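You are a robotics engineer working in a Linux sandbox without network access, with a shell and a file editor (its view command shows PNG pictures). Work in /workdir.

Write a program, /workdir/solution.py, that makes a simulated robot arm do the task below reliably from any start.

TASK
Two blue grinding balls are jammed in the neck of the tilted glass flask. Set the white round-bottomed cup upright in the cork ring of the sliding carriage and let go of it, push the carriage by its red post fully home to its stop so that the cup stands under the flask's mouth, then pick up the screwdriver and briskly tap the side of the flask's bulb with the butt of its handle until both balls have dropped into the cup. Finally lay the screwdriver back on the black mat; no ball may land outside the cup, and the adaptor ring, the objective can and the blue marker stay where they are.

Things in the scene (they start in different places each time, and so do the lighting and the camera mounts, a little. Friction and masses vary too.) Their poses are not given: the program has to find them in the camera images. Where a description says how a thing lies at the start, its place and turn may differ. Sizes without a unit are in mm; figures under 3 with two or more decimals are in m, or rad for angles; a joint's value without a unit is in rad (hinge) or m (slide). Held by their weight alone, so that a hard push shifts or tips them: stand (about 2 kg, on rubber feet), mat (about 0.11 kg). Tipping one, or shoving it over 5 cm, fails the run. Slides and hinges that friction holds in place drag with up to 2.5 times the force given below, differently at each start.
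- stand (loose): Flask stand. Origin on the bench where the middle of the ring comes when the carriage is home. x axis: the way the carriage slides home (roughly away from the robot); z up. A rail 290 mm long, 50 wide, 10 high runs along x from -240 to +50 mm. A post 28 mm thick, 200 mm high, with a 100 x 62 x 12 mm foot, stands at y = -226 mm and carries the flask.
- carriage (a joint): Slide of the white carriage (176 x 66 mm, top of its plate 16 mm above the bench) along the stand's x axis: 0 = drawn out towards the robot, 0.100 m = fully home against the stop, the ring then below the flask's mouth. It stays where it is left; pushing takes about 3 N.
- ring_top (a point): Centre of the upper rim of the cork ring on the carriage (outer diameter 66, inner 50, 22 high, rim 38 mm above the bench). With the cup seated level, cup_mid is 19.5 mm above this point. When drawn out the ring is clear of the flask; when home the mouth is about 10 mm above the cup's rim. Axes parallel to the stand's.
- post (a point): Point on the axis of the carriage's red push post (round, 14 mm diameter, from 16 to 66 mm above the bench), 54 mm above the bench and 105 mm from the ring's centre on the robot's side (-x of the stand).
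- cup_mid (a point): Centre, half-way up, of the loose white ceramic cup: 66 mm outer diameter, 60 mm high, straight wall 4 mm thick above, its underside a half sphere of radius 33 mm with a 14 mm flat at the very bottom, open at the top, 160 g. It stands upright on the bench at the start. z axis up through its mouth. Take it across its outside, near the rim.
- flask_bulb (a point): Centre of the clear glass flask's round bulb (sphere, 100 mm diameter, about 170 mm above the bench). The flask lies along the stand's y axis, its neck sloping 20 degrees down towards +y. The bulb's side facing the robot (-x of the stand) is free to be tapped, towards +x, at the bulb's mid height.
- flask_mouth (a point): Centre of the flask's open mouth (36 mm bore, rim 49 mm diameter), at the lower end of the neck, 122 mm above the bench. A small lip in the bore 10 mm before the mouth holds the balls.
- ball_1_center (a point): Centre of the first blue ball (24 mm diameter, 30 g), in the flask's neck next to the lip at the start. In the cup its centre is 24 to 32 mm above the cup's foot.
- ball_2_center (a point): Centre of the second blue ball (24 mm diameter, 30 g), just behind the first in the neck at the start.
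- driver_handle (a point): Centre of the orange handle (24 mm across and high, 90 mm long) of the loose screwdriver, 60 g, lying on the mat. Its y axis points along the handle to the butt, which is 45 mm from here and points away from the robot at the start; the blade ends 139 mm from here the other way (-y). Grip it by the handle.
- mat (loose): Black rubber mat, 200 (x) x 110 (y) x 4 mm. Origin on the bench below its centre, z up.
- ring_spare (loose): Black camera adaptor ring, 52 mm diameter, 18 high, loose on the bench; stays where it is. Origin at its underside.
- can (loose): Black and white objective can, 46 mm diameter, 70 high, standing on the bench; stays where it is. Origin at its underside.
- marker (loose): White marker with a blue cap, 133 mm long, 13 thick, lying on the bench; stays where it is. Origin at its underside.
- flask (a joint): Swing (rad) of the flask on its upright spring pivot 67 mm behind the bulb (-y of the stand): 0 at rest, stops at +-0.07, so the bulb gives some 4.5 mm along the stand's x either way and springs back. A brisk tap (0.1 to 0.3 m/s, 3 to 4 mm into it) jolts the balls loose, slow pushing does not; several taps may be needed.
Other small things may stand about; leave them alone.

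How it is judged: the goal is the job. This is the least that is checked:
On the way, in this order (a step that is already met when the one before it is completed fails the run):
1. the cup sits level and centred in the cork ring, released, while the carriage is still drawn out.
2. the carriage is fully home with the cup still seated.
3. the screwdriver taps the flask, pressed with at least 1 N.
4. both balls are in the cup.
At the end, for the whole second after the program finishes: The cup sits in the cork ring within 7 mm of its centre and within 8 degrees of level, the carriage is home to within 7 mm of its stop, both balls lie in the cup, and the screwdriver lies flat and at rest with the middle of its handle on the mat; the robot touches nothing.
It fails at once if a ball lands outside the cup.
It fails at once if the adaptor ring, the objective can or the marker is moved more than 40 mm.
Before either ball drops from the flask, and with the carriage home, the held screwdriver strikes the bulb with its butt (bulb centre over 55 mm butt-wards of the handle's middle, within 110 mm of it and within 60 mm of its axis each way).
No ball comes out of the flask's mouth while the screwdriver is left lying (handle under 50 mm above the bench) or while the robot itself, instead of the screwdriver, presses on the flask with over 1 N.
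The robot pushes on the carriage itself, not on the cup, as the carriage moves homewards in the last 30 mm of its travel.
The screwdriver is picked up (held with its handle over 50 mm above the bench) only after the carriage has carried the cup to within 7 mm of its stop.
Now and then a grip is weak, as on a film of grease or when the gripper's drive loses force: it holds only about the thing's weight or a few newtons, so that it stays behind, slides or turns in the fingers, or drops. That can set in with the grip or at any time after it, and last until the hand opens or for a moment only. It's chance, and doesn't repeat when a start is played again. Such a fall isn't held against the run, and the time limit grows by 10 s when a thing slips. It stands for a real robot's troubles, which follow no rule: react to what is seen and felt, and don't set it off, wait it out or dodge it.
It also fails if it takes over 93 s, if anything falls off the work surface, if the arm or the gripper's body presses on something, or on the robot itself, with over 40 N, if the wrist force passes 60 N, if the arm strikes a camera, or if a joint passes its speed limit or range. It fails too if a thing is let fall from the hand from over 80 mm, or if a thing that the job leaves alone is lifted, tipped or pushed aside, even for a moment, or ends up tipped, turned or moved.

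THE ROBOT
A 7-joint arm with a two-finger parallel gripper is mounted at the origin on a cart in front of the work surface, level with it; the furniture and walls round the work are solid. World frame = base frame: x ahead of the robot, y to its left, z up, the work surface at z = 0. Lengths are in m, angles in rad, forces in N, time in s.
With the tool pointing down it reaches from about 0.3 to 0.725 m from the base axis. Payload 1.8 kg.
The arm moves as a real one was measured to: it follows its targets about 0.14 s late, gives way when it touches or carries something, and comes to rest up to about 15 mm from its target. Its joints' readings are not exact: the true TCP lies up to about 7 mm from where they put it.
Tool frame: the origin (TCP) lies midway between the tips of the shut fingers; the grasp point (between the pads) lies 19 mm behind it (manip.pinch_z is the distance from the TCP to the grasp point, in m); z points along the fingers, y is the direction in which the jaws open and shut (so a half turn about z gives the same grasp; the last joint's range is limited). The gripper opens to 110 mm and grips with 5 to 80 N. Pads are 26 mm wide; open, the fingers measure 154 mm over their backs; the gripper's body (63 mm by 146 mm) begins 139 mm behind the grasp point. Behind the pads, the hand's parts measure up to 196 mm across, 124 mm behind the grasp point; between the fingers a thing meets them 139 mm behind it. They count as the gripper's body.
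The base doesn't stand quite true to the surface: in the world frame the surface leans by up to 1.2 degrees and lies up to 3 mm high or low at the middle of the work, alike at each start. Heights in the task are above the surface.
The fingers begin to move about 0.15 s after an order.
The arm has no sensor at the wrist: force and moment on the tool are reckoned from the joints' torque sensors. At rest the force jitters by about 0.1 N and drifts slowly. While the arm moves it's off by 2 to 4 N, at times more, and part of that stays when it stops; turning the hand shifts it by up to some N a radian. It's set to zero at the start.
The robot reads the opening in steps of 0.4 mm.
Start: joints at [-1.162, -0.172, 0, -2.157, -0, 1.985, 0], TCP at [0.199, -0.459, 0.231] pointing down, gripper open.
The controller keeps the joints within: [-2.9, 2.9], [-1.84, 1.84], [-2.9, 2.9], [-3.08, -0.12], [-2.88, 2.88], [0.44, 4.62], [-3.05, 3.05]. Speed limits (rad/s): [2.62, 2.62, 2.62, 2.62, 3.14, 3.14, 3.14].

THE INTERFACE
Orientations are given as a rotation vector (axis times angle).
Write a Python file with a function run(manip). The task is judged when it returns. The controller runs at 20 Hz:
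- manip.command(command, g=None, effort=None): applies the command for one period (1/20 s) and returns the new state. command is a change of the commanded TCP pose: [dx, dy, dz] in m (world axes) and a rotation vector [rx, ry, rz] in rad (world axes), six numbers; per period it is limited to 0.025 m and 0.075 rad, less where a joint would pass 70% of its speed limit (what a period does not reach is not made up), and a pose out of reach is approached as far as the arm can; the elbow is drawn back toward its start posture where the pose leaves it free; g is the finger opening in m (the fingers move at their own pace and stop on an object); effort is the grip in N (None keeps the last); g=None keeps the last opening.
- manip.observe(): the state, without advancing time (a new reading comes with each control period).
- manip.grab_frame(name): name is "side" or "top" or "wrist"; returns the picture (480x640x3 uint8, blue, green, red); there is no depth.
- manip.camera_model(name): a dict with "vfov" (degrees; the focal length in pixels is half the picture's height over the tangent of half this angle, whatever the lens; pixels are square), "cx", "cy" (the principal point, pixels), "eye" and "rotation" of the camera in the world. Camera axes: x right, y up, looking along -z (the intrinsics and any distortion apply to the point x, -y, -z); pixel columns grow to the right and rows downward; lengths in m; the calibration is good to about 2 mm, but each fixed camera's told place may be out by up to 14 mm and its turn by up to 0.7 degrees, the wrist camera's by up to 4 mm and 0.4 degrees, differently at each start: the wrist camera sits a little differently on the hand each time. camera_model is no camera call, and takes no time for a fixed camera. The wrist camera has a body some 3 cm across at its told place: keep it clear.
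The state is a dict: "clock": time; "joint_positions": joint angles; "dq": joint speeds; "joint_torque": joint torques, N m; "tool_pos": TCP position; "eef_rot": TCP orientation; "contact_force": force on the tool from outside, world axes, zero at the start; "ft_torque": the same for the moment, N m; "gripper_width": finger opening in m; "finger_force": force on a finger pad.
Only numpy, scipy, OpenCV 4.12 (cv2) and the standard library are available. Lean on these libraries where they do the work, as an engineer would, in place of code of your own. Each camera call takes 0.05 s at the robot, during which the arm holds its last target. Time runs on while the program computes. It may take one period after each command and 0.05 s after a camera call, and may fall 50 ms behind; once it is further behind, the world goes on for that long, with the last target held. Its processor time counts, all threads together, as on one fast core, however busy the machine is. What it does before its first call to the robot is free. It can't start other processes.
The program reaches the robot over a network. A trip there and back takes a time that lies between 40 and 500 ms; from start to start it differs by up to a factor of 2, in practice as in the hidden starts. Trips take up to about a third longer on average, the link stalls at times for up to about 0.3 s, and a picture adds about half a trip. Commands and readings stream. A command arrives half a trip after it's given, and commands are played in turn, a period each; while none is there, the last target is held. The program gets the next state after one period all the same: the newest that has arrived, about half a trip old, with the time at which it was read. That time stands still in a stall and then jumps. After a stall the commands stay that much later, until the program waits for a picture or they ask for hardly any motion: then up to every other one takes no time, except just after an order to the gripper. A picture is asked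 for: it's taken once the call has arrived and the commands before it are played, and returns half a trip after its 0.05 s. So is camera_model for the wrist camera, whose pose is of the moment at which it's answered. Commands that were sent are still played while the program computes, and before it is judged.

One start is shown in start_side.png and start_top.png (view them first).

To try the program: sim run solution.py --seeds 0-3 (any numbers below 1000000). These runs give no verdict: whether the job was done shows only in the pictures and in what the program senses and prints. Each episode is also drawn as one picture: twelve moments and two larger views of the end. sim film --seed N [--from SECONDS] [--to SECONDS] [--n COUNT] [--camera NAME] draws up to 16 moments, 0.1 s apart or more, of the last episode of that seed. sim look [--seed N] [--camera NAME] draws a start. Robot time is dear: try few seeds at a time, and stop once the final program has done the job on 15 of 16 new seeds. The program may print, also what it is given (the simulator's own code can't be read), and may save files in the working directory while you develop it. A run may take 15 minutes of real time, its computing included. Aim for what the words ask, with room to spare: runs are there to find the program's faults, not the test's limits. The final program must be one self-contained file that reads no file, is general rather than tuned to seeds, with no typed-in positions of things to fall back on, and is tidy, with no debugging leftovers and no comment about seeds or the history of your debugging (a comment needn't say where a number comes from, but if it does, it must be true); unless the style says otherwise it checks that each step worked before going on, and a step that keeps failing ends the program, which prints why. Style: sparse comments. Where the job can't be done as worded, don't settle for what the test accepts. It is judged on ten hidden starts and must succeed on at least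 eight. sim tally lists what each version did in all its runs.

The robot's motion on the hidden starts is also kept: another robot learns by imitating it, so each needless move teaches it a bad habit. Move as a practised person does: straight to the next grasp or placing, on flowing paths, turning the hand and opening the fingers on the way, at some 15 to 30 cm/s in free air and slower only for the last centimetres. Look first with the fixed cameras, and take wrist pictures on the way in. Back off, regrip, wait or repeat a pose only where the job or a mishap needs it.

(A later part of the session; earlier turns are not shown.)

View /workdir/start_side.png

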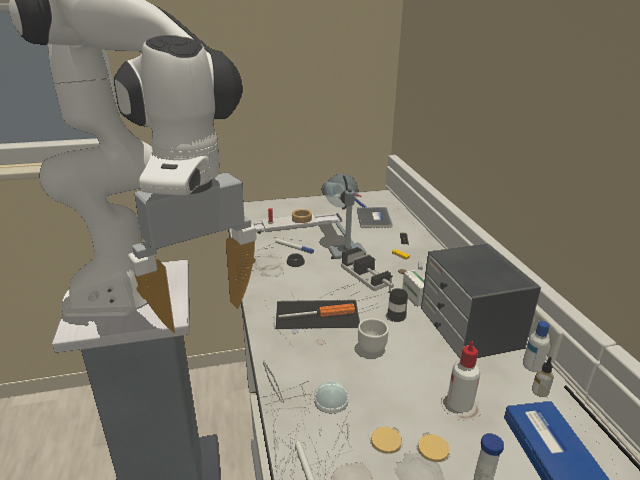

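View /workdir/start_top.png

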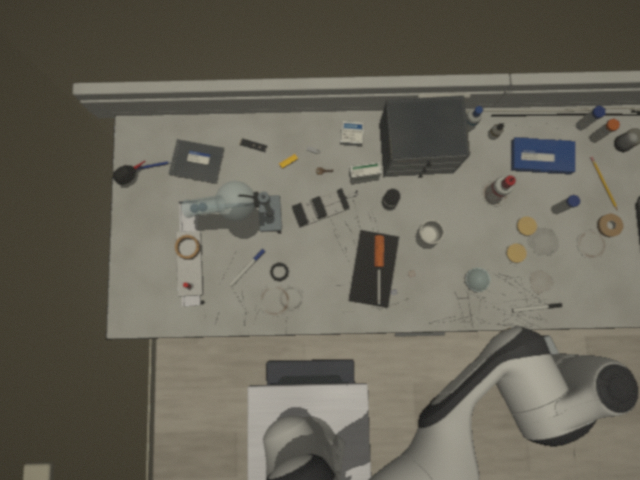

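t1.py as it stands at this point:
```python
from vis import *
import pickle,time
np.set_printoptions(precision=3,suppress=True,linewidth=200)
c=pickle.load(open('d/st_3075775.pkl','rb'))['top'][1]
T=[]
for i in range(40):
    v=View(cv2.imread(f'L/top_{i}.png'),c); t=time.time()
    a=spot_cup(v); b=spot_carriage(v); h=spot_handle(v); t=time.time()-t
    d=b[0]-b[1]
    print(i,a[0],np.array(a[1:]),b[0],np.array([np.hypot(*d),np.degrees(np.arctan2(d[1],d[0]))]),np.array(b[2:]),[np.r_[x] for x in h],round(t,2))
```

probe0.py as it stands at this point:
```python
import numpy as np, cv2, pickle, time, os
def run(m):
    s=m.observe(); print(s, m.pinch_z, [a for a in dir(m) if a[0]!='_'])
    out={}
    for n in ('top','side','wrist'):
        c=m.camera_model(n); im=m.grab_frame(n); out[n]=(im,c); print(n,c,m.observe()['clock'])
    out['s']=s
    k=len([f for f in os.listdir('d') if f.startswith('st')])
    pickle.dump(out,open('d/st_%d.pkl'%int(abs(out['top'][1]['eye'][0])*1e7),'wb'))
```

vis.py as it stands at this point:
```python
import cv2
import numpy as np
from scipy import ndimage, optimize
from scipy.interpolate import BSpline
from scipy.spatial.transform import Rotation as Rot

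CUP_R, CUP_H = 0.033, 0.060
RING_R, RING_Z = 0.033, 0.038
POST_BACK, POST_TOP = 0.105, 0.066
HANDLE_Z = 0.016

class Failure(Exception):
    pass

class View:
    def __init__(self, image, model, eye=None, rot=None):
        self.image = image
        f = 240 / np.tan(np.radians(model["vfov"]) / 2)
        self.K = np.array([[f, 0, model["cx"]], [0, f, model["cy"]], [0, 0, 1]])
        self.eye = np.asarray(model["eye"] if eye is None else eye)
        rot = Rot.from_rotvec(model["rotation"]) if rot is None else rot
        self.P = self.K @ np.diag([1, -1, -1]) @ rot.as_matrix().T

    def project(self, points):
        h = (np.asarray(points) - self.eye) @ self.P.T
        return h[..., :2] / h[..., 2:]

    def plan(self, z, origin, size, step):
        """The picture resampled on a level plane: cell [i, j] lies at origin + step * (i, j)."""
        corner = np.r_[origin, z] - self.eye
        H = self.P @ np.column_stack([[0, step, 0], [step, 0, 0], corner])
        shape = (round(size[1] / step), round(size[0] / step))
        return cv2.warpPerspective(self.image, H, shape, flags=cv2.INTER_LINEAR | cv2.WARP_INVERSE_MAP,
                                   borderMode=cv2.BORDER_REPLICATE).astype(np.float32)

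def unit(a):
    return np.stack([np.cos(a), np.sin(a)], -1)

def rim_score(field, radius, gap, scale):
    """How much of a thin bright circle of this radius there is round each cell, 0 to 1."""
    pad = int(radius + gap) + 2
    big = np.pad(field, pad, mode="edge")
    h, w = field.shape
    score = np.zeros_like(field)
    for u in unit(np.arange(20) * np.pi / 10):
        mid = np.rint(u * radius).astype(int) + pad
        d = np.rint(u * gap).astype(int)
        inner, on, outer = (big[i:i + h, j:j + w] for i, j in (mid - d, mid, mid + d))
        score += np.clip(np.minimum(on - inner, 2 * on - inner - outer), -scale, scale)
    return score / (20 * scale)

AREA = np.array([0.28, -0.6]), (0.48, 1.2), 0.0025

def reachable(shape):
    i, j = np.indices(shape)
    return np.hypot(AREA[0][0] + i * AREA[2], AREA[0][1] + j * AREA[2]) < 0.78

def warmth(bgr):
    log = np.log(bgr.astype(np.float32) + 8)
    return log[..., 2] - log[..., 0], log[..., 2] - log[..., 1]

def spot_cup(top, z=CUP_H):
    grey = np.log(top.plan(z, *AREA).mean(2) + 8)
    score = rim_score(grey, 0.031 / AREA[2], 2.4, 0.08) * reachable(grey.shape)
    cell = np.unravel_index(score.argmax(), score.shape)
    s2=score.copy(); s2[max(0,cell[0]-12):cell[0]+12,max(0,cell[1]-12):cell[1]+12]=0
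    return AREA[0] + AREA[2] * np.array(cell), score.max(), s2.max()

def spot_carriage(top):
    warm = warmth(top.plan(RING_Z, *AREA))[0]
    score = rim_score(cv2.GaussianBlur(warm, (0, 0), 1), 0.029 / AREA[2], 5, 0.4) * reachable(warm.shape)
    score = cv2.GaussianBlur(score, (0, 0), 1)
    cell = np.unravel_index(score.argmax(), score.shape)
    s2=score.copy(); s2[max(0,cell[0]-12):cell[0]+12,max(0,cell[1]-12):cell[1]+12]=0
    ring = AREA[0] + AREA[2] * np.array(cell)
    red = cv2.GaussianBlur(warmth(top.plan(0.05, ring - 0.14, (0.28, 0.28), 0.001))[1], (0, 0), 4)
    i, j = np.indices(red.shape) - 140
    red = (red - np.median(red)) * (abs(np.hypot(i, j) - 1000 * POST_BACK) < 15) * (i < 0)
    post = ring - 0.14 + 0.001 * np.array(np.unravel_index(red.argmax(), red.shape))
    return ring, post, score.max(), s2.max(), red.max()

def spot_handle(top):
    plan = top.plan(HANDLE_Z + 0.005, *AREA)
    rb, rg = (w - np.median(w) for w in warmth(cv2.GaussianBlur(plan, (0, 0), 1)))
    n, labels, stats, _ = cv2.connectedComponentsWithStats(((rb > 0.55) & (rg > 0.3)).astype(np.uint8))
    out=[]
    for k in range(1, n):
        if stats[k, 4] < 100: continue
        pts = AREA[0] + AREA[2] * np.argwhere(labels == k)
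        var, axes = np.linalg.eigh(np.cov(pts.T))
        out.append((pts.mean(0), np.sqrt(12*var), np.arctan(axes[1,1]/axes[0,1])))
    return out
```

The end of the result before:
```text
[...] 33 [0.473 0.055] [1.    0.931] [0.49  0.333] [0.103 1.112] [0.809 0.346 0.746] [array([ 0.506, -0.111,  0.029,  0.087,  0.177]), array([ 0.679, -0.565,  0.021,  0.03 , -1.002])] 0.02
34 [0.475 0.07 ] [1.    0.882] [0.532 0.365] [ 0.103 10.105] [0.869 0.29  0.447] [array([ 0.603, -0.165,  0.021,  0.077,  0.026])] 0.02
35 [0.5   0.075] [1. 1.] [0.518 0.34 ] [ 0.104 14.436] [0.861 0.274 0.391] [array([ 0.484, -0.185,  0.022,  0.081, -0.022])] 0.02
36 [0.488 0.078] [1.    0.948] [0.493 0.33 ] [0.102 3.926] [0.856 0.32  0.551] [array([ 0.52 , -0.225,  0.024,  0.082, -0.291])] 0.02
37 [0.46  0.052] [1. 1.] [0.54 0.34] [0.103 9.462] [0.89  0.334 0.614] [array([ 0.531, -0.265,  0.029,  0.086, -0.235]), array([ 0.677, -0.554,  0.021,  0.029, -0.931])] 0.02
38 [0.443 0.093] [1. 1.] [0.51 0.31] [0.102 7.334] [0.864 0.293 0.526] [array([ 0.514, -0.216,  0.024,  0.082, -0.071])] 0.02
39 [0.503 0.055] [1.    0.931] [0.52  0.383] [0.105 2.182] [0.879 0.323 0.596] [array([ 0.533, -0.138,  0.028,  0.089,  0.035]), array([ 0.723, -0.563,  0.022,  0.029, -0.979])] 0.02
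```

```bash
cd /workdir; python3 - <<'E'
s=open('vis.py').read()
s=s.replace("np.minimum(on - inner, 2 * on - inner - outer)","np.minimum(on - inner, on - outer + scale / 2)")
s=s.replace("""0.08) * reachable(grey.shape)
""","""0.08) * reachable(grey.shape)
    score *= cv2.blur(grey, (19, 19)) > np.median(grey) - 0.6
""")
open('vis.py','w').write(s)
E
python3 t1.py | cut -c1-95
```

```text
0 [ 0.483 -0.552] [0.32  0.295] [0.52  0.343] [ 0.103 -3.888] [0.652 0.226 0.645] [array([ 0.57
1 [ 0.522 -0.527] [0.368 0.284] [0.568 0.335] [ 0.106 17.58 ] [0.899 0.263 0.76 ] [array([ 0.55
2 [ 0.51 -0.33] [0.337 0.259] [0.535 0.38 ] [ 0.103 -1.668] [0.83  0.26  0.539] [array([ 0.551,
3 [ 0.51  -0.542] [0.351 0.322] [0.513 0.338] [0.103 8.366] [0.638 0.213 0.621] [array([ 0.637,
4 [ 0.488 -0.53 ] [0.288 0.287] [0.532 0.36 ] [ 0.105 -1.637] [0.918 0.317 0.681] [array([ 0.53
5 [0.438 0.11 ] [0.467 0.338] [0.522 0.333] [0.103 2.779] [0.884 0.411 0.658] [array([ 0.562, -
6 [0.488 0.047] [0.368 0.319] [0.555 0.338] [0.102 1.685] [0.826 0.22  0.517] [array([ 0.549, -
7 [0.483 0.14 ] [0.276 0.269] [0.518 0.365] [0.107 1.071] [0.873 0.252 0.641] [array([ 0.544, -
8 [ 0.503 -0.525] [0.335 0.295] [0.483 0.335] [ 0.104 13.367] [0.893 0.495 0.664] [array([ 0.53
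9 [0.495 0.085] [0.287 0.249] [0.53  0.307] [ 0.1   11.535] [0.862 0.286 0.63 ] [array([ 0.541,
10 [ 0.513 -0.505] [0.348 0.339] [0.548 0.353] [0.102 0.   ] [0.621 0.239 0.508] [array([ 0.55 
11 [ 0.53  -0.397] [0.533 0.222] [0.498 0.345] [ 0.104 -4.399] [0.71  0.258 0.607] [array([ 0.5
12 [ 0.478 -0.517] [0.368 0.357] [0.498 0.385] [ 0.102 -2.246] [0.877 0.245 0.624] [array([ 0.5
13 [ 0.522 -0.552] [0.323 0.28 ] [0.555 0.325] [0.104 1.102] [0.658 0.241 0.58 ] [array([ 0.582
14 [ 0.562 -0.342] [0.412 0.319] [0.515 0.338] [ 0.103 15.255] [0.811 0.263 0.847] [array([ 0.5
15 [0.465 0.1  ] [0.388 0.242] [0.52  0.333] [ 0.105 -3.27 ] [0.858 0.272 0.472] [array([ 0.524
16 [0.455 0.108] [0.45  0.225] [0.493 0.378] [0.102 3.366] [0.889 0.32  0.667] [array([ 0.617, 
17 [ 0.518 -0.545] [0.283 0.247] [0.545 0.338] [0.104 3.851] [0.904 0.264 0.455] [array([ 0.568
18 [0.46  0.033] [0.443 0.388] [0.5   0.368] [ 0.102 -2.806] [0.68  0.248 0.578] [array([ 0.485
19 [0.51  0.085] [0.371 0.344] [0.5   0.395] [ 0.101 -2.834] [0.555 0.23  0.501] [array([ 0.527
20 [ 0.495 -0.412] [0.943 0.303] [0.513 0.363] [0.106 9.819] [0.84  0.249 0.57 ] [array([ 0.599
21 [ 0.468 -0.512] [0.349 0.33 ] [0.51  0.415] [ 0.103 -4.441] [0.764 0.239 0.493] [array([ 0.5
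22 [0.44 0.08] [0.406 0.345] [0.49  0.333] [0.103 8.366] [0.889 0.319 0.64 ] [array([ 0.578, -0
23 [ 0.573 -0.335] [0.599 0.369] [0.53 0.43] [ 0.103 -3.888] [0.794 0.258 0.685] [array([ 0.544
24 [0.493 0.045] [0.252 0.218] [0.518 0.358] [0.103 4.994] [0.891 0.252 0.644] [array([ 0.552, 
25 [ 0.575 -0.402] [0.726 0.271] [0.578 0.36 ] [0.101 2.268] [0.729 0.221 0.528] [array([ 0.514
26 [ 0.493 -0.53 ] [0.357 0.275] [0.493 0.333] [ 0.103 10.105] [0.779 0.219 0.597] [array([ 0.5
27 [ 0.495 -0.507] [0.331 0.298] [0.55  0.353] [0.102 2.246] [0.846 0.254 0.742] [array([ 0.539
28 [0.453 0.073] [0.335 0.313] [0.498 0.415] [ 0.105 -3.27 ] [0.799 0.225 0.749] [array([ 0.567
29 [ 0.478 -0.535] [0.346 0.309] [0.468 0.373] [0.104 0.551] [0.779 0.258 0.742] [array([ 0.561
30 [ 0.55  -0.395] [0.473 0.354] [0.525 0.373] [0.103 6.71 ] [0.686 0.242 0.625] [array([ 0.625
31 [ 0.495 -0.517] [0.323 0.315] [0.54  0.338] [0.102 5.599] [0.91  0.336 0.623] [array([ 0.541
32 [0.448 0.118] [0.394 0.245] [0.503 0.37 ] [0.104 2.752] [0.851 0.222 0.695] [array([ 0.607, 
33 [0.58  0.365] [0.279 0.216] [0.49  0.333] [0.103 1.112] [0.809 0.281 0.746] [array([ 0.506, 
34 [ 0.525 -0.537] [0.332 0.321] [0.532 0.365] [ 0.103 10.105] [0.868 0.336 0.447] [array([ 0.6
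35 [ 0.49 -0.53] [0.293 0.278] [0.518 0.34 ] [ 0.104 14.436] [0.86  0.242 0.391] [array([ 0.484
36 [ 0.485 -0.552] [0.327 0.304] [0.493 0.33 ] [0.102 3.926] [0.856 0.376 0.551] [array([ 0.52 
37 [0.46  0.052] [0.359 0.315] [0.54 0.34] [0.103 9.462] [0.89  0.255 0.614] [array([ 0.531, -0
38 [0.443 0.093] [0.392 0.258] [0.51 0.31] [0.102 7.334] [0.864 0.237 0.526] [array([ 0.514, -0
39 [0.503 0.055] [0.282 0.276] [0.52  0.383] [0.105 2.182] [0.878 0.377 0.596] [array([ 0.533,
```

```bash
cd /workdir; cat > t2.py <<'E'
from vis import *
import pickle,time
np.set_printoptions(precision=3,suppress=True,linewidth=200)
c=pickle.load(open('d/st_3075775.pkl','rb'))['top'][1]
def rs(field, radius, gap, scale):
    pad = int(radius + gap) + 2
    big = np.pad(field, pad, mode="edge")
    h, w = field.shape
    score = np.zeros_like(field)
    for u in unit(np.arange(20) * np.pi / 10):
        mid = np.rint(u * radius).astype(int) + pad
        d = np.rint(u * gap).astype(int)
        inner, on, outer = (big[i:i + h, j:j + w] for i, j in (mid - d, mid, mid + d))
        score += np.clip(np.minimum(on - inner, 2*on-inner-outer), -scale, scale)
    return score / (20 * scale)
rows=[]
for i in range(40):
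    v=View(cv2.imread(f'L/top_{i}.png'),c)
    p=v.plan(.06,*AREA); g=np.log(p.mean(2)+8); s=rs(g,12.4,2.4,.08)*reachable(g.shape); med=np.median(g)
    r=[];o=[]
    for k in range(3):
        cell=np.unravel_index(s.argmax(),s.shape); xy=AREA[0]+AREA[2]*np.array(cell)
        q=v.plan(.06,xy-.05,(.1,.1),.001); o+= [s.max(),np.percentile(np.log(q[22:78,22:78].mean(2)+8),15)-med]
        s[max(0,cell[0]-12):cell[0]+12,max(0,cell[1]-12):cell[1]+12]=0; r.append(q)
    print(i,np.array(o)); rows.append(np.hstack(r))
cv2.imwrite('m.png',np.vstack([np.hstack(rows[i:i+5]) for i in range(0,40,5)])*1.3)
E
python3 t2.py
```

View /workdir/m.png

```text
0 [ 1.    -0.795  1.    -1.446  0.868 -0.146]
1 [ 1.    -0.797  0.917 -1.42   0.707 -0.112]
2 [ 1.    -0.905  0.92  -1.489  0.805 -0.164]
3 [ 1.    -0.738  0.936 -1.421  0.715 -0.118]
4 [ 1.    -0.8    0.973 -1.503  0.876 -0.155]
5 [ 1.    -0.759  0.978 -1.452  0.825 -0.152]
6 [ 1.    -0.606  0.957 -0.958  0.85  -0.132]
7 [ 1.    -0.787  1.    -1.491  0.804 -0.14 ]
8 [ 1.    -0.785  0.96  -1.463  0.822 -0.145]
9 [ 1.    -0.843  0.941 -1.445  0.79  -0.153]
10 [ 1.    -0.62   0.91  -1.2    0.594 -0.691]
11 [ 0.951 -0.977  0.822 -1.44   0.73  -0.363]
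12 [ 0.998 -0.733  0.929 -1.451  0.71  -0.126]
13 [ 1.    -0.652  0.99  -1.023  0.7   -0.108]
14 [ 1.    -0.814  0.8   -1.422  0.756 -0.909]
15 [ 1.    -0.625  0.92  -1.008  0.669 -0.145]
16 [ 1.    -0.782  0.858 -1.466  0.783 -0.152]
17 [ 1.    -0.651  0.832 -0.986  0.736 -0.108]
18 [ 0.996 -0.711  0.94  -1.394  0.731 -0.117]
19 [ 1.    -0.607  1.    -1.352  0.639 -1.15 ]
20 [ 1.    -0.292  0.948 -1.09   0.815 -0.679]
21 [ 1.    -0.627  0.83  -0.937  0.667 -0.113]
22 [ 0.99  -0.765  0.943 -1.487  0.796 -0.145]
23 [ 0.943 -0.858  0.83  -1.344  0.678 -0.849]
24 [ 1.    -0.822  0.978 -1.469  0.806 -0.164]
25 [ 0.994 -0.403  0.95  -0.713  0.872 -0.911]
26 [ 1.    -0.684  0.944 -1.099  0.725 -0.867]
27 [ 1.    -0.798  0.931 -1.447  0.682 -0.119]
28 [ 1.    -0.818  0.974 -1.42   0.706 -0.973]
29 [ 1.    -0.743  0.907 -1.396  0.686 -0.924]
30 [ 1.    -0.706  0.927 -1.394  0.687 -0.696]
31 [ 1.    -0.867  0.953 -1.424  0.713 -0.125]
32 [ 1.    -0.761  1.    -1.53   0.815 -0.157]
33 [ 1.    -0.904  0.931 -1.497  0.764 -1.439]
34 [ 1.    -0.59   0.882 -0.938  0.75  -0.11 ]
35 [ 1.    -0.598  1.    -0.894  0.827 -0.124]
36 [ 1.    -0.695  0.948 -1.044  0.902 -0.137]
37 [ 1.    -0.774  1.    -1.505  0.849 -0.158]
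38 [ 1.    -0.688  1.    -1.075  0.818 -0.138]
39 [ 1.    -0.76   0.931 -1.474  0.824 -0.134]
[ WARN:0@1.036] global loadsave.cpp:1063 imwrite_ Unsupported depth image for selected encoder is fallbacked to CV_8U.
```

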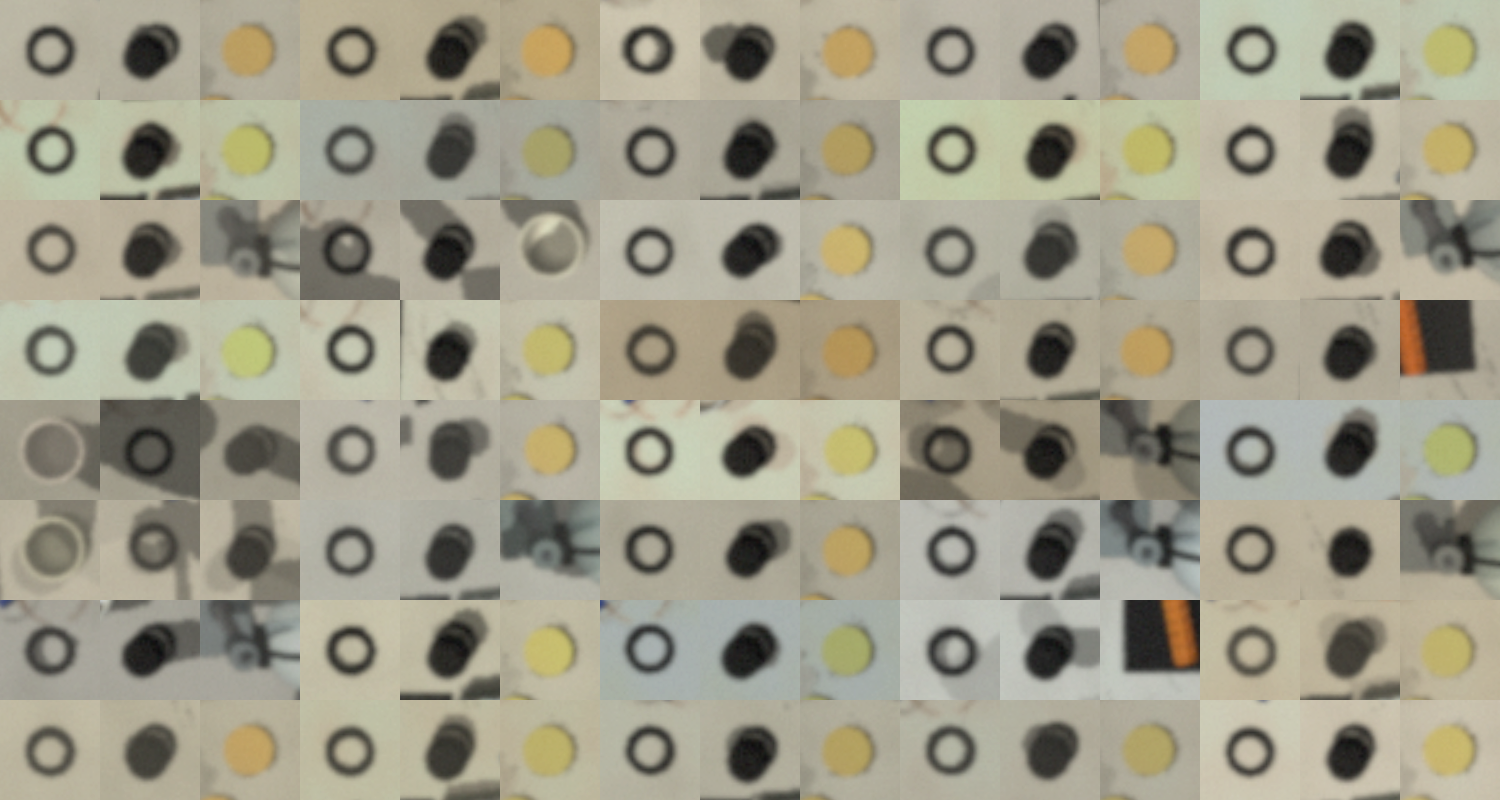

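```bash
cd /workdir; sed -i 's/; print(s, m.pinch_z.*//; s/; print(n,c.*//' probe0.py; sim run probe0.py --seeds 10-25 | grep -c ran; cat > t3.py <<'E'
from vis import *
import pickle,time,glob
np.set_printoptions(precision=3,suppress=True,linewidth=200)
def circle_score(grey, radius, scale):
    gi, gj = cv2.Sobel(grey, -1, 0, 1) / 8, cv2.Sobel(grey, -1, 1, 0) / 8
    norm = gi * gi + gj * gj + scale ** 2
    i, j = np.indices((2 * int(radius) + 7,) * 2) - int(radius) - 3
    band = np.exp(-0.5 * ((np.hypot(i, j) - radius)/1.0) ** 2)
    a = 2 * np.arctan2(j, i)
    band /= band.sum()
    return cv2.filter2D((gi * gi - gj * gj) / norm, -1, band * np.cos(a)) + cv2.filter2D(2 * gi * gj / norm, -1, band * np.sin(a))
rows=[]
for f in sorted(glob.glob('d/st_*')):
    d=pickle.load(open(f,'rb')); top,side=View(*d['top']),View(*d['side'])
    S=[]
    for v in (top,side):
        p=v.plan(.06,*AREA); g=np.log(p.mean(2)+8); s=circle_score(g,12.4,.012)
        rb=warmth(p)[0]
        s*= (cv2.blur(g,(19,19))>np.median(g)-.6)*(cv2.blur(rb,(15,15))<np.median(rb)+.25)
        S.append(s.clip(0))
    s=S[0]*cv2.dilate(S[1],np.ones((25,37)))*reachable(g.shape)
    r=[];o=[]
    for k in range(2):
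        cell=np.unravel_index(s.argmax(),s.shape); xy=AREA[0]+AREA[2]*np.array(cell)
        o+= [s.max(),S[0][cell],*xy]
        s[max(0,cell[0]-12):cell[0]+12,max(0,cell[1]-12):cell[1]+12]=0; r+=[v.plan(.06,xy-.06,(.12,.12),.001) for v in (top,side)]
    print(np.array(o)); rows.append(np.hstack(r))
rows+=[rows[0]*0]*3
cv2.imwrite('m.png',np.vstack([np.hstack(rows[i:i+3]) for i in range(0,21,3)]).astype(np.uint8))
E
python3 t3.py
```

View /workdir/m.png

```text
16
[ 0.605  0.815  0.495 -0.392  0.207  0.279  0.48  -0.362]
[ 0.519  0.769  0.518 -0.405  0.208  0.51   0.593 -0.03 ]
[ 0.561  0.716  0.562 -0.362  0.155  0.463  0.403  0.373]
[ 0.602  0.791  0.555 -0.332  0.166  0.477  0.61  -0.015]
[ 0.611  0.781  0.505 -0.365  0.203  0.627  0.49   0.04 ]
[ 0.567  0.722  0.548 -0.432  0.277  0.711  0.525  0.318]
[ 0.589  0.732  0.552 -0.382  0.522  0.649  0.522 -0.438]
[ 0.614  0.843  0.515 -0.407  0.198  0.641  0.508 -0.377]
[ 0.587  0.777  0.562 -0.37   0.251  0.601  0.508  0.085]
[ 0.636  0.784  0.483 -0.347  0.293  0.691  0.427 -0.445]
[ 0.624  0.771  0.493 -0.415  0.316  0.39   0.49  -0.385]
[ 0.624  0.789  0.538 -0.432  0.172  0.546  0.595 -0.022]
[ 0.648  0.798  0.515 -0.295  0.151  0.822  0.473  0.37 ]
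[ 0.479  0.731  0.585 -0.377  0.286  0.389  0.62  -0.472]
[ 0.674  0.811  0.505 -0.385  0.458  0.551  0.5   -0.355]
[ 0.603  0.822  0.59  -0.35   0.174  0.432  0.663  0.275]
[ 0.614  0.781  0.58  -0.38   0.205  0.67   0.51   0.105]
[ 0.636  0.784  0.488 -0.41   0.23   0.631  0.498  0.028]
[ 0.404  0.748  0.47  -0.457  0.248  0.685  0.485 -0.392]
```

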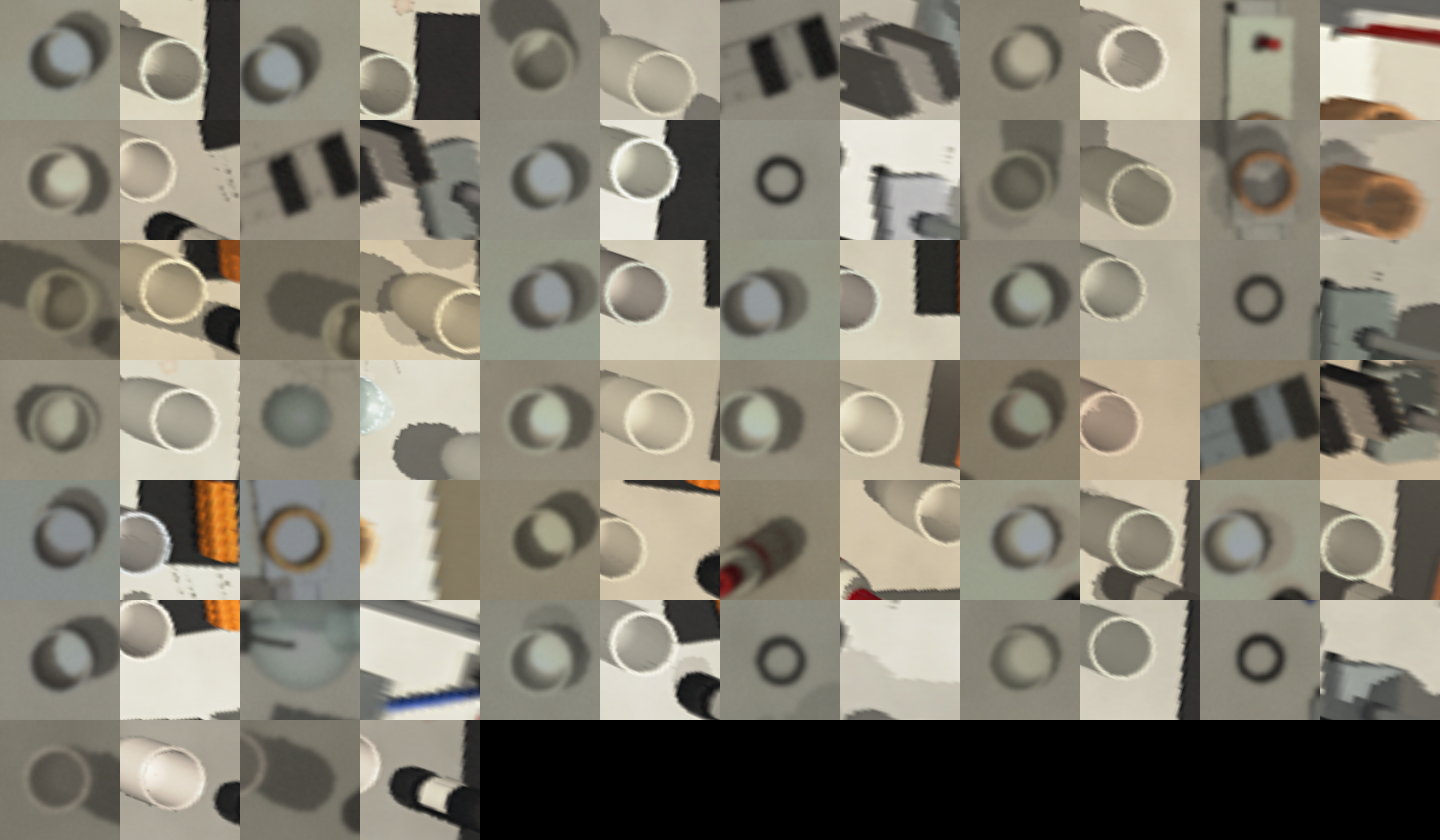

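```bash
cd /workdir; python3 - <<'E'
s=open('vis.py').read()
a=s.index('def spot_cup'); b=s.index('def spot_carriage')
s=s[:a]+'''def circle_score(grey, radius, scale):
    gi, gj = cv2.Sobel(grey, -1, 0, 1) / 8, cv2.Sobel(grey, -1, 1, 0) / 8
    norm = gi * gi + gj * gj + scale ** 2
    i, j = np.indices((2 * int(radius) + 7,) * 2) - int(radius) - 3
    band = np.exp(-0.5 * (np.hypot(i, j) - radius) ** 2)
    band /= band.sum()
    a = 2 * np.arctan2(j, i)
    return (cv2.filter2D((gi * gi - gj * gj) / norm, -1, band * np.cos(a))
            + cv2.filter2D(2 * gi * gj / norm, -1, band * np.sin(a)))

def spot_cup(top, side):
    scores = []
    for view in (top, side):
        plan = view.plan(CUP_H, *AREA)
        grey, warm = np.log(plan.mean(2) + 8), warmth(plan)[0]
        white = (cv2.blur(grey, (19, 19)) > np.median(grey) - 0.6) & (cv2.blur(warm, (15, 15)) < np.median(warm) + 0.25)
        scores.append(circle_score(grey, 12.4, 0.012).clip(0) * white)
    score = scores[0] * cv2.dilate(scores[1], np.ones((25, 41))) * reachable(grey.shape)
    cell = np.unravel_index(score.argmax(), score.shape)
    return AREA[0] + AREA[2] * np.array(cell)

'''+s[b:]
open('vis.py','w').write(s)
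E
cat vis.py > probe1.py; cat >> probe1.py <<'E'
import pickle
def down(yaw): return Rot.from_euler('z',yaw)*Rot.from_rotvec([np.pi,0,0])
def run(m):
    top=View(m.grab_frame('top'),m.camera_model('top')); side=View(m.grab_frame('side'),m.camera_model('side'))
    cup=spot_cup(top,side); ring,post=spot_carriage(top)[:2]; h=max(spot_handle(top),key=lambda x:x[1][1])
    s=m.observe(); C={'p':s['tool_pos'].copy(),'r':Rot.from_rotvec(s['eef_rot'])}
    x=C['r'].apply([1,0,0]); cur=[np.r_[C['p'],np.arctan2(x[1],x[0])]]
    log=[];pics=[]
    def step(q,g=None):
        r=down(q[3]); s=m.command(np.r_[q[:3]-C['p'],(r*C['r'].inv()).as_rotvec()],g); C['p']=q[:3].copy();C['r']=r; log.append((q.copy(),s))
    def go(*w,g=None,v=.25):
        P=[cur[0][None]]
        for q in w:
            q=np.array(q,float); d=q-cur[0]; n=int(np.ceil(max(np.linalg.norm(d[:3])/v,abs(d[3])/1.0)/.05)); P.append(np.linspace(cur[0],q,n+1)[1:]); cur[0]=q
        P=np.pad(np.vstack(P),((4,4),(0,0)),mode='edge'); k=np.hanning(11); P=ndimage.convolve1d(P,k/k.sum(),axis=0,mode='nearest')
        for q in P: step(q,g)
        for i in range(14): step(cur[0])
        t0=m.observe()['clock']; im=m.grab_frame('wrist'); s=m.observe(); pics.append((im,m.camera_model('wrist'),s))
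        print(np.round(cur[0],3),'err',np.round(1e3*(s['tool_pos']-cur[0][:3]),1),np.round((Rot.from_rotvec(s['eef_rot'])*down(cur[0][3]).inv()).as_rotvec(degrees=True),2),np.round(s['contact_force'],1),round(s['clock']-t0,2),s['gripper_width'])
    u=(ring-post)/np.linalg.norm(ring-post); n=np.array([-u[1],u[0]]); yaw=np.arctan2(u[1],u[0])
    go([cup[0]-.05,cup[1],.15,-.2],g=.09)
    go([h[0][0]-.04,h[0][1],.12,h[2]],g=.05)
    go([*(ring-.06*u-.09*n),.15,yaw],g=.066)
    go([*(ring-.08*u),.14,yaw])
    go([*(ring),.12,yaw])
    go([*(ring+[.004,0]),.12,yaw])
    go([*(ring+[.004,.004]),.12,yaw])
    go([*(ring+[.004,.004]),.124,yaw])
    go([*(ring+[-.004,-.004]),.124,yaw])
    go([*(post-.05*u),.09,yaw],g=.006)
    go([*(ring-.06*u-.13*n),.162,yaw],g=.024)
    go([*(ring-.03*u-.13*n),.162,yaw])
    pickle.dump((log,pics),open('d/p1_%d.pkl'%int(top.eye[0]*1e7),'wb'))
E
sim run probe1.py --seeds 0-1; python3 -c "
import pickle,cv2,numpy as np
l,p=pickle.load(open('d/p1_3075775.pkl','rb'))
c=[p[i][0] for i in (0,1,2,3,4,9,10,11,11)]
cv2.imwrite('m.png',np.vstack([np.hstack(c[i:i+3]) for i in (0,3,6)]))"; python3 -c "import matplotlib"
```

View /workdir/m.png

```text
seed 0: ran (23.92 s, 0.05 s of it while the program computed)
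  peaks (forces smoothed over 0.04 s; joint_speed as a share of its limit): {'wrist_N': 1.67, 'joint_speed': 0.26}
  printed:
    [ 0.438 -0.41   0.15  -0.2  ] err [-1.1  6.1 -3.2] [ 0.47 -0.22 -0.88] [-4.3  0.7 -2.8] 0.12 0.09000000000000001
    [ 0.535 -0.242  0.12  -0.023] err [-0.8  3.3  0.5] [0.75 0.16 0.19] [-6.2 -1.  -1.1] 0.12 0.05004
    [ 0.454  0.257  0.15  -0.068] err [-2.4 -0.9 -2.3] [ 0.79 -0.16  0.32] [-3.6 -0.7 -1.5] 0.12 0.06588000000000001
    [ 0.44   0.348  0.14  -0.068] err [-1.8 -0.8 -3.5] [0.78 0.12 0.19] [-6.5 -2.7 -0.4] 0.18 0.06588000000000001
    [ 0.52   0.342  0.12  -0.068] err [-0.8  0.3 -5. ] [ 0.57  0.01 -0.89] [-6.6 -1.1 -1.1] 0.12 0.06588000000000001
    [ 0.524  0.342  0.12  -0.068] err [-0.7 -3.1 -3. ] [ 0.08 -0.4  -0.77] [-6.1 -0.6 -1.3] 0.12 0.06588000000000001
    [ 0.524  0.347  0.12  -0.068] err [-0.  -4.9 -2.5] [-0.19 -0.62 -0.5 ] [-7.  -0.6 -0.8] 0.12 0.06588000000000001
    [ 0.524  0.347  0.124 -0.068] err [ 1.4 -5.1 -3.5] [-0.42 -0.73 -0.51] [-6.7 -1.3 -1.2] 0.12 0.06588000000000001
    [ 0.516  0.338  0.124 -0.068] err [ 9.1  0.1 -4.9] [-0.56 -0.54 -0.57] [-6.8 -0.8 -0.8] 0.15 0.06588000000000001
    [ 0.367  0.353  0.09  -0.068] err [ 7.1 -1.6 -5.7] [-0.97  0.23  0.84] [-5.5 -2.8 -1.2] 0.12 0.0061200000000000004
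    [ 0.451  0.217  0.162 -0.068] err [ 2.7  1.3 -6.8] [-0.27 -0.22 -0.45] [-5.  -2.1 -1.1] 0.12 0.024120000000000003
    [ 0.481  0.215  0.162 -0.068] err [-1.  -2.2 -3.4] [-0.44 -0.69 -0.46] [-5.4 -0.5 -0.8] 0.12 0.024120000000000003
seed 1: ran (24.61 s, 0.05 s of it while the program computed)
  peaks (forces smoothed over 0.04 s; joint_speed as a share of its limit): {'wrist_N': 1.69, 'joint_speed': 0.33}
  printed:
    [ 0.535 -0.375  0.15  -0.2  ] err [-0.8  2.6 -4.3] [-0.1  -0.25 -0.73] [ 0.7  5.6 -1.1] 0.16 0.09000000000000001
    [ 0.46  -0.23   0.12  -0.125] err [ 1.1 -4.2 -4.2] [-0.13  0.97  0.95] [ 0.8  4.2 -0.7] 0.16 0.05004
    [0.494 0.22  0.15  0.27 ] err [-2.6  0.3 -2.8] [ 0.86 -0.12  0.2 ] [2.1 4.7 1.3] 0.16 0.06588000000000001
    [0.45  0.301 0.14  0.27 ] err [-5.5 -2.5 -1.1] [0.44 0.69 0.14] [0.8 6.  1. ] 0.15 0.06588000000000001
    [0.528 0.322 0.12  0.27 ] err [-0.4  0.4 -5.5] [ 0.58  0.02 -0.64] [ 2.1  3.9 -0.8] 0.15 0.06588000000000001
    [0.532 0.322 0.12  0.27 ] err [-0.5 -2.8 -3.5] [ 0.04 -0.4  -0.77] [1.2 4.8 0.8] 0.16 0.06588000000000001
    [0.532 0.326 0.12  0.27 ] err [-0.2 -5.  -2.4] [-0.25 -0.63 -0.49] [ 1.2  5.6 -0. ] 0.16 0.06588000000000001
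    [0.532 0.326 0.124 0.27 ] err [ 1.2 -5.2 -3.4] [-0.48 -0.73 -0.51] [ 0.8  5.  -0.6] 0.16 0.06588000000000001
    [0.524 0.318 0.124 0.27 ] err [ 9.  -0.2 -4.7] [-0.59 -0.53 -0.57] [0.1 5.4 0.2] 0.16 0.06588000000000001
    [0.378 0.281 0.09  0.27 ] err [ 5.9 -2.6 -4.9] [-0.99  0.37  1.05] [ 2.5  3.3 -0.1] 0.16 0.0061200000000000004
    [0.504 0.181 0.162 0.27 ] err [-2.  -1.  -3.2] [-0.26 -0.54 -0.43] [1.8 4.3 0. ] 0.16 0.024120000000000003
    [0.533 0.189 0.162 0.27 ] err [-0.8 -2.4 -3.9] [-0.66 -0.65 -0.51] [1.1 6.1 1.4] 0.15 0.024120000000000003
seed 0 drawn, picture: /workdir/pics/film_21_0.png
seed 1 drawn, picture: /workdir/pics/film_21_1.png
2 run
Traceback (most recent call last):
  File "<string>", line 1, in <module>
    import matplotlib
ModuleNotFoundError: No module named 'matplotlib'
```

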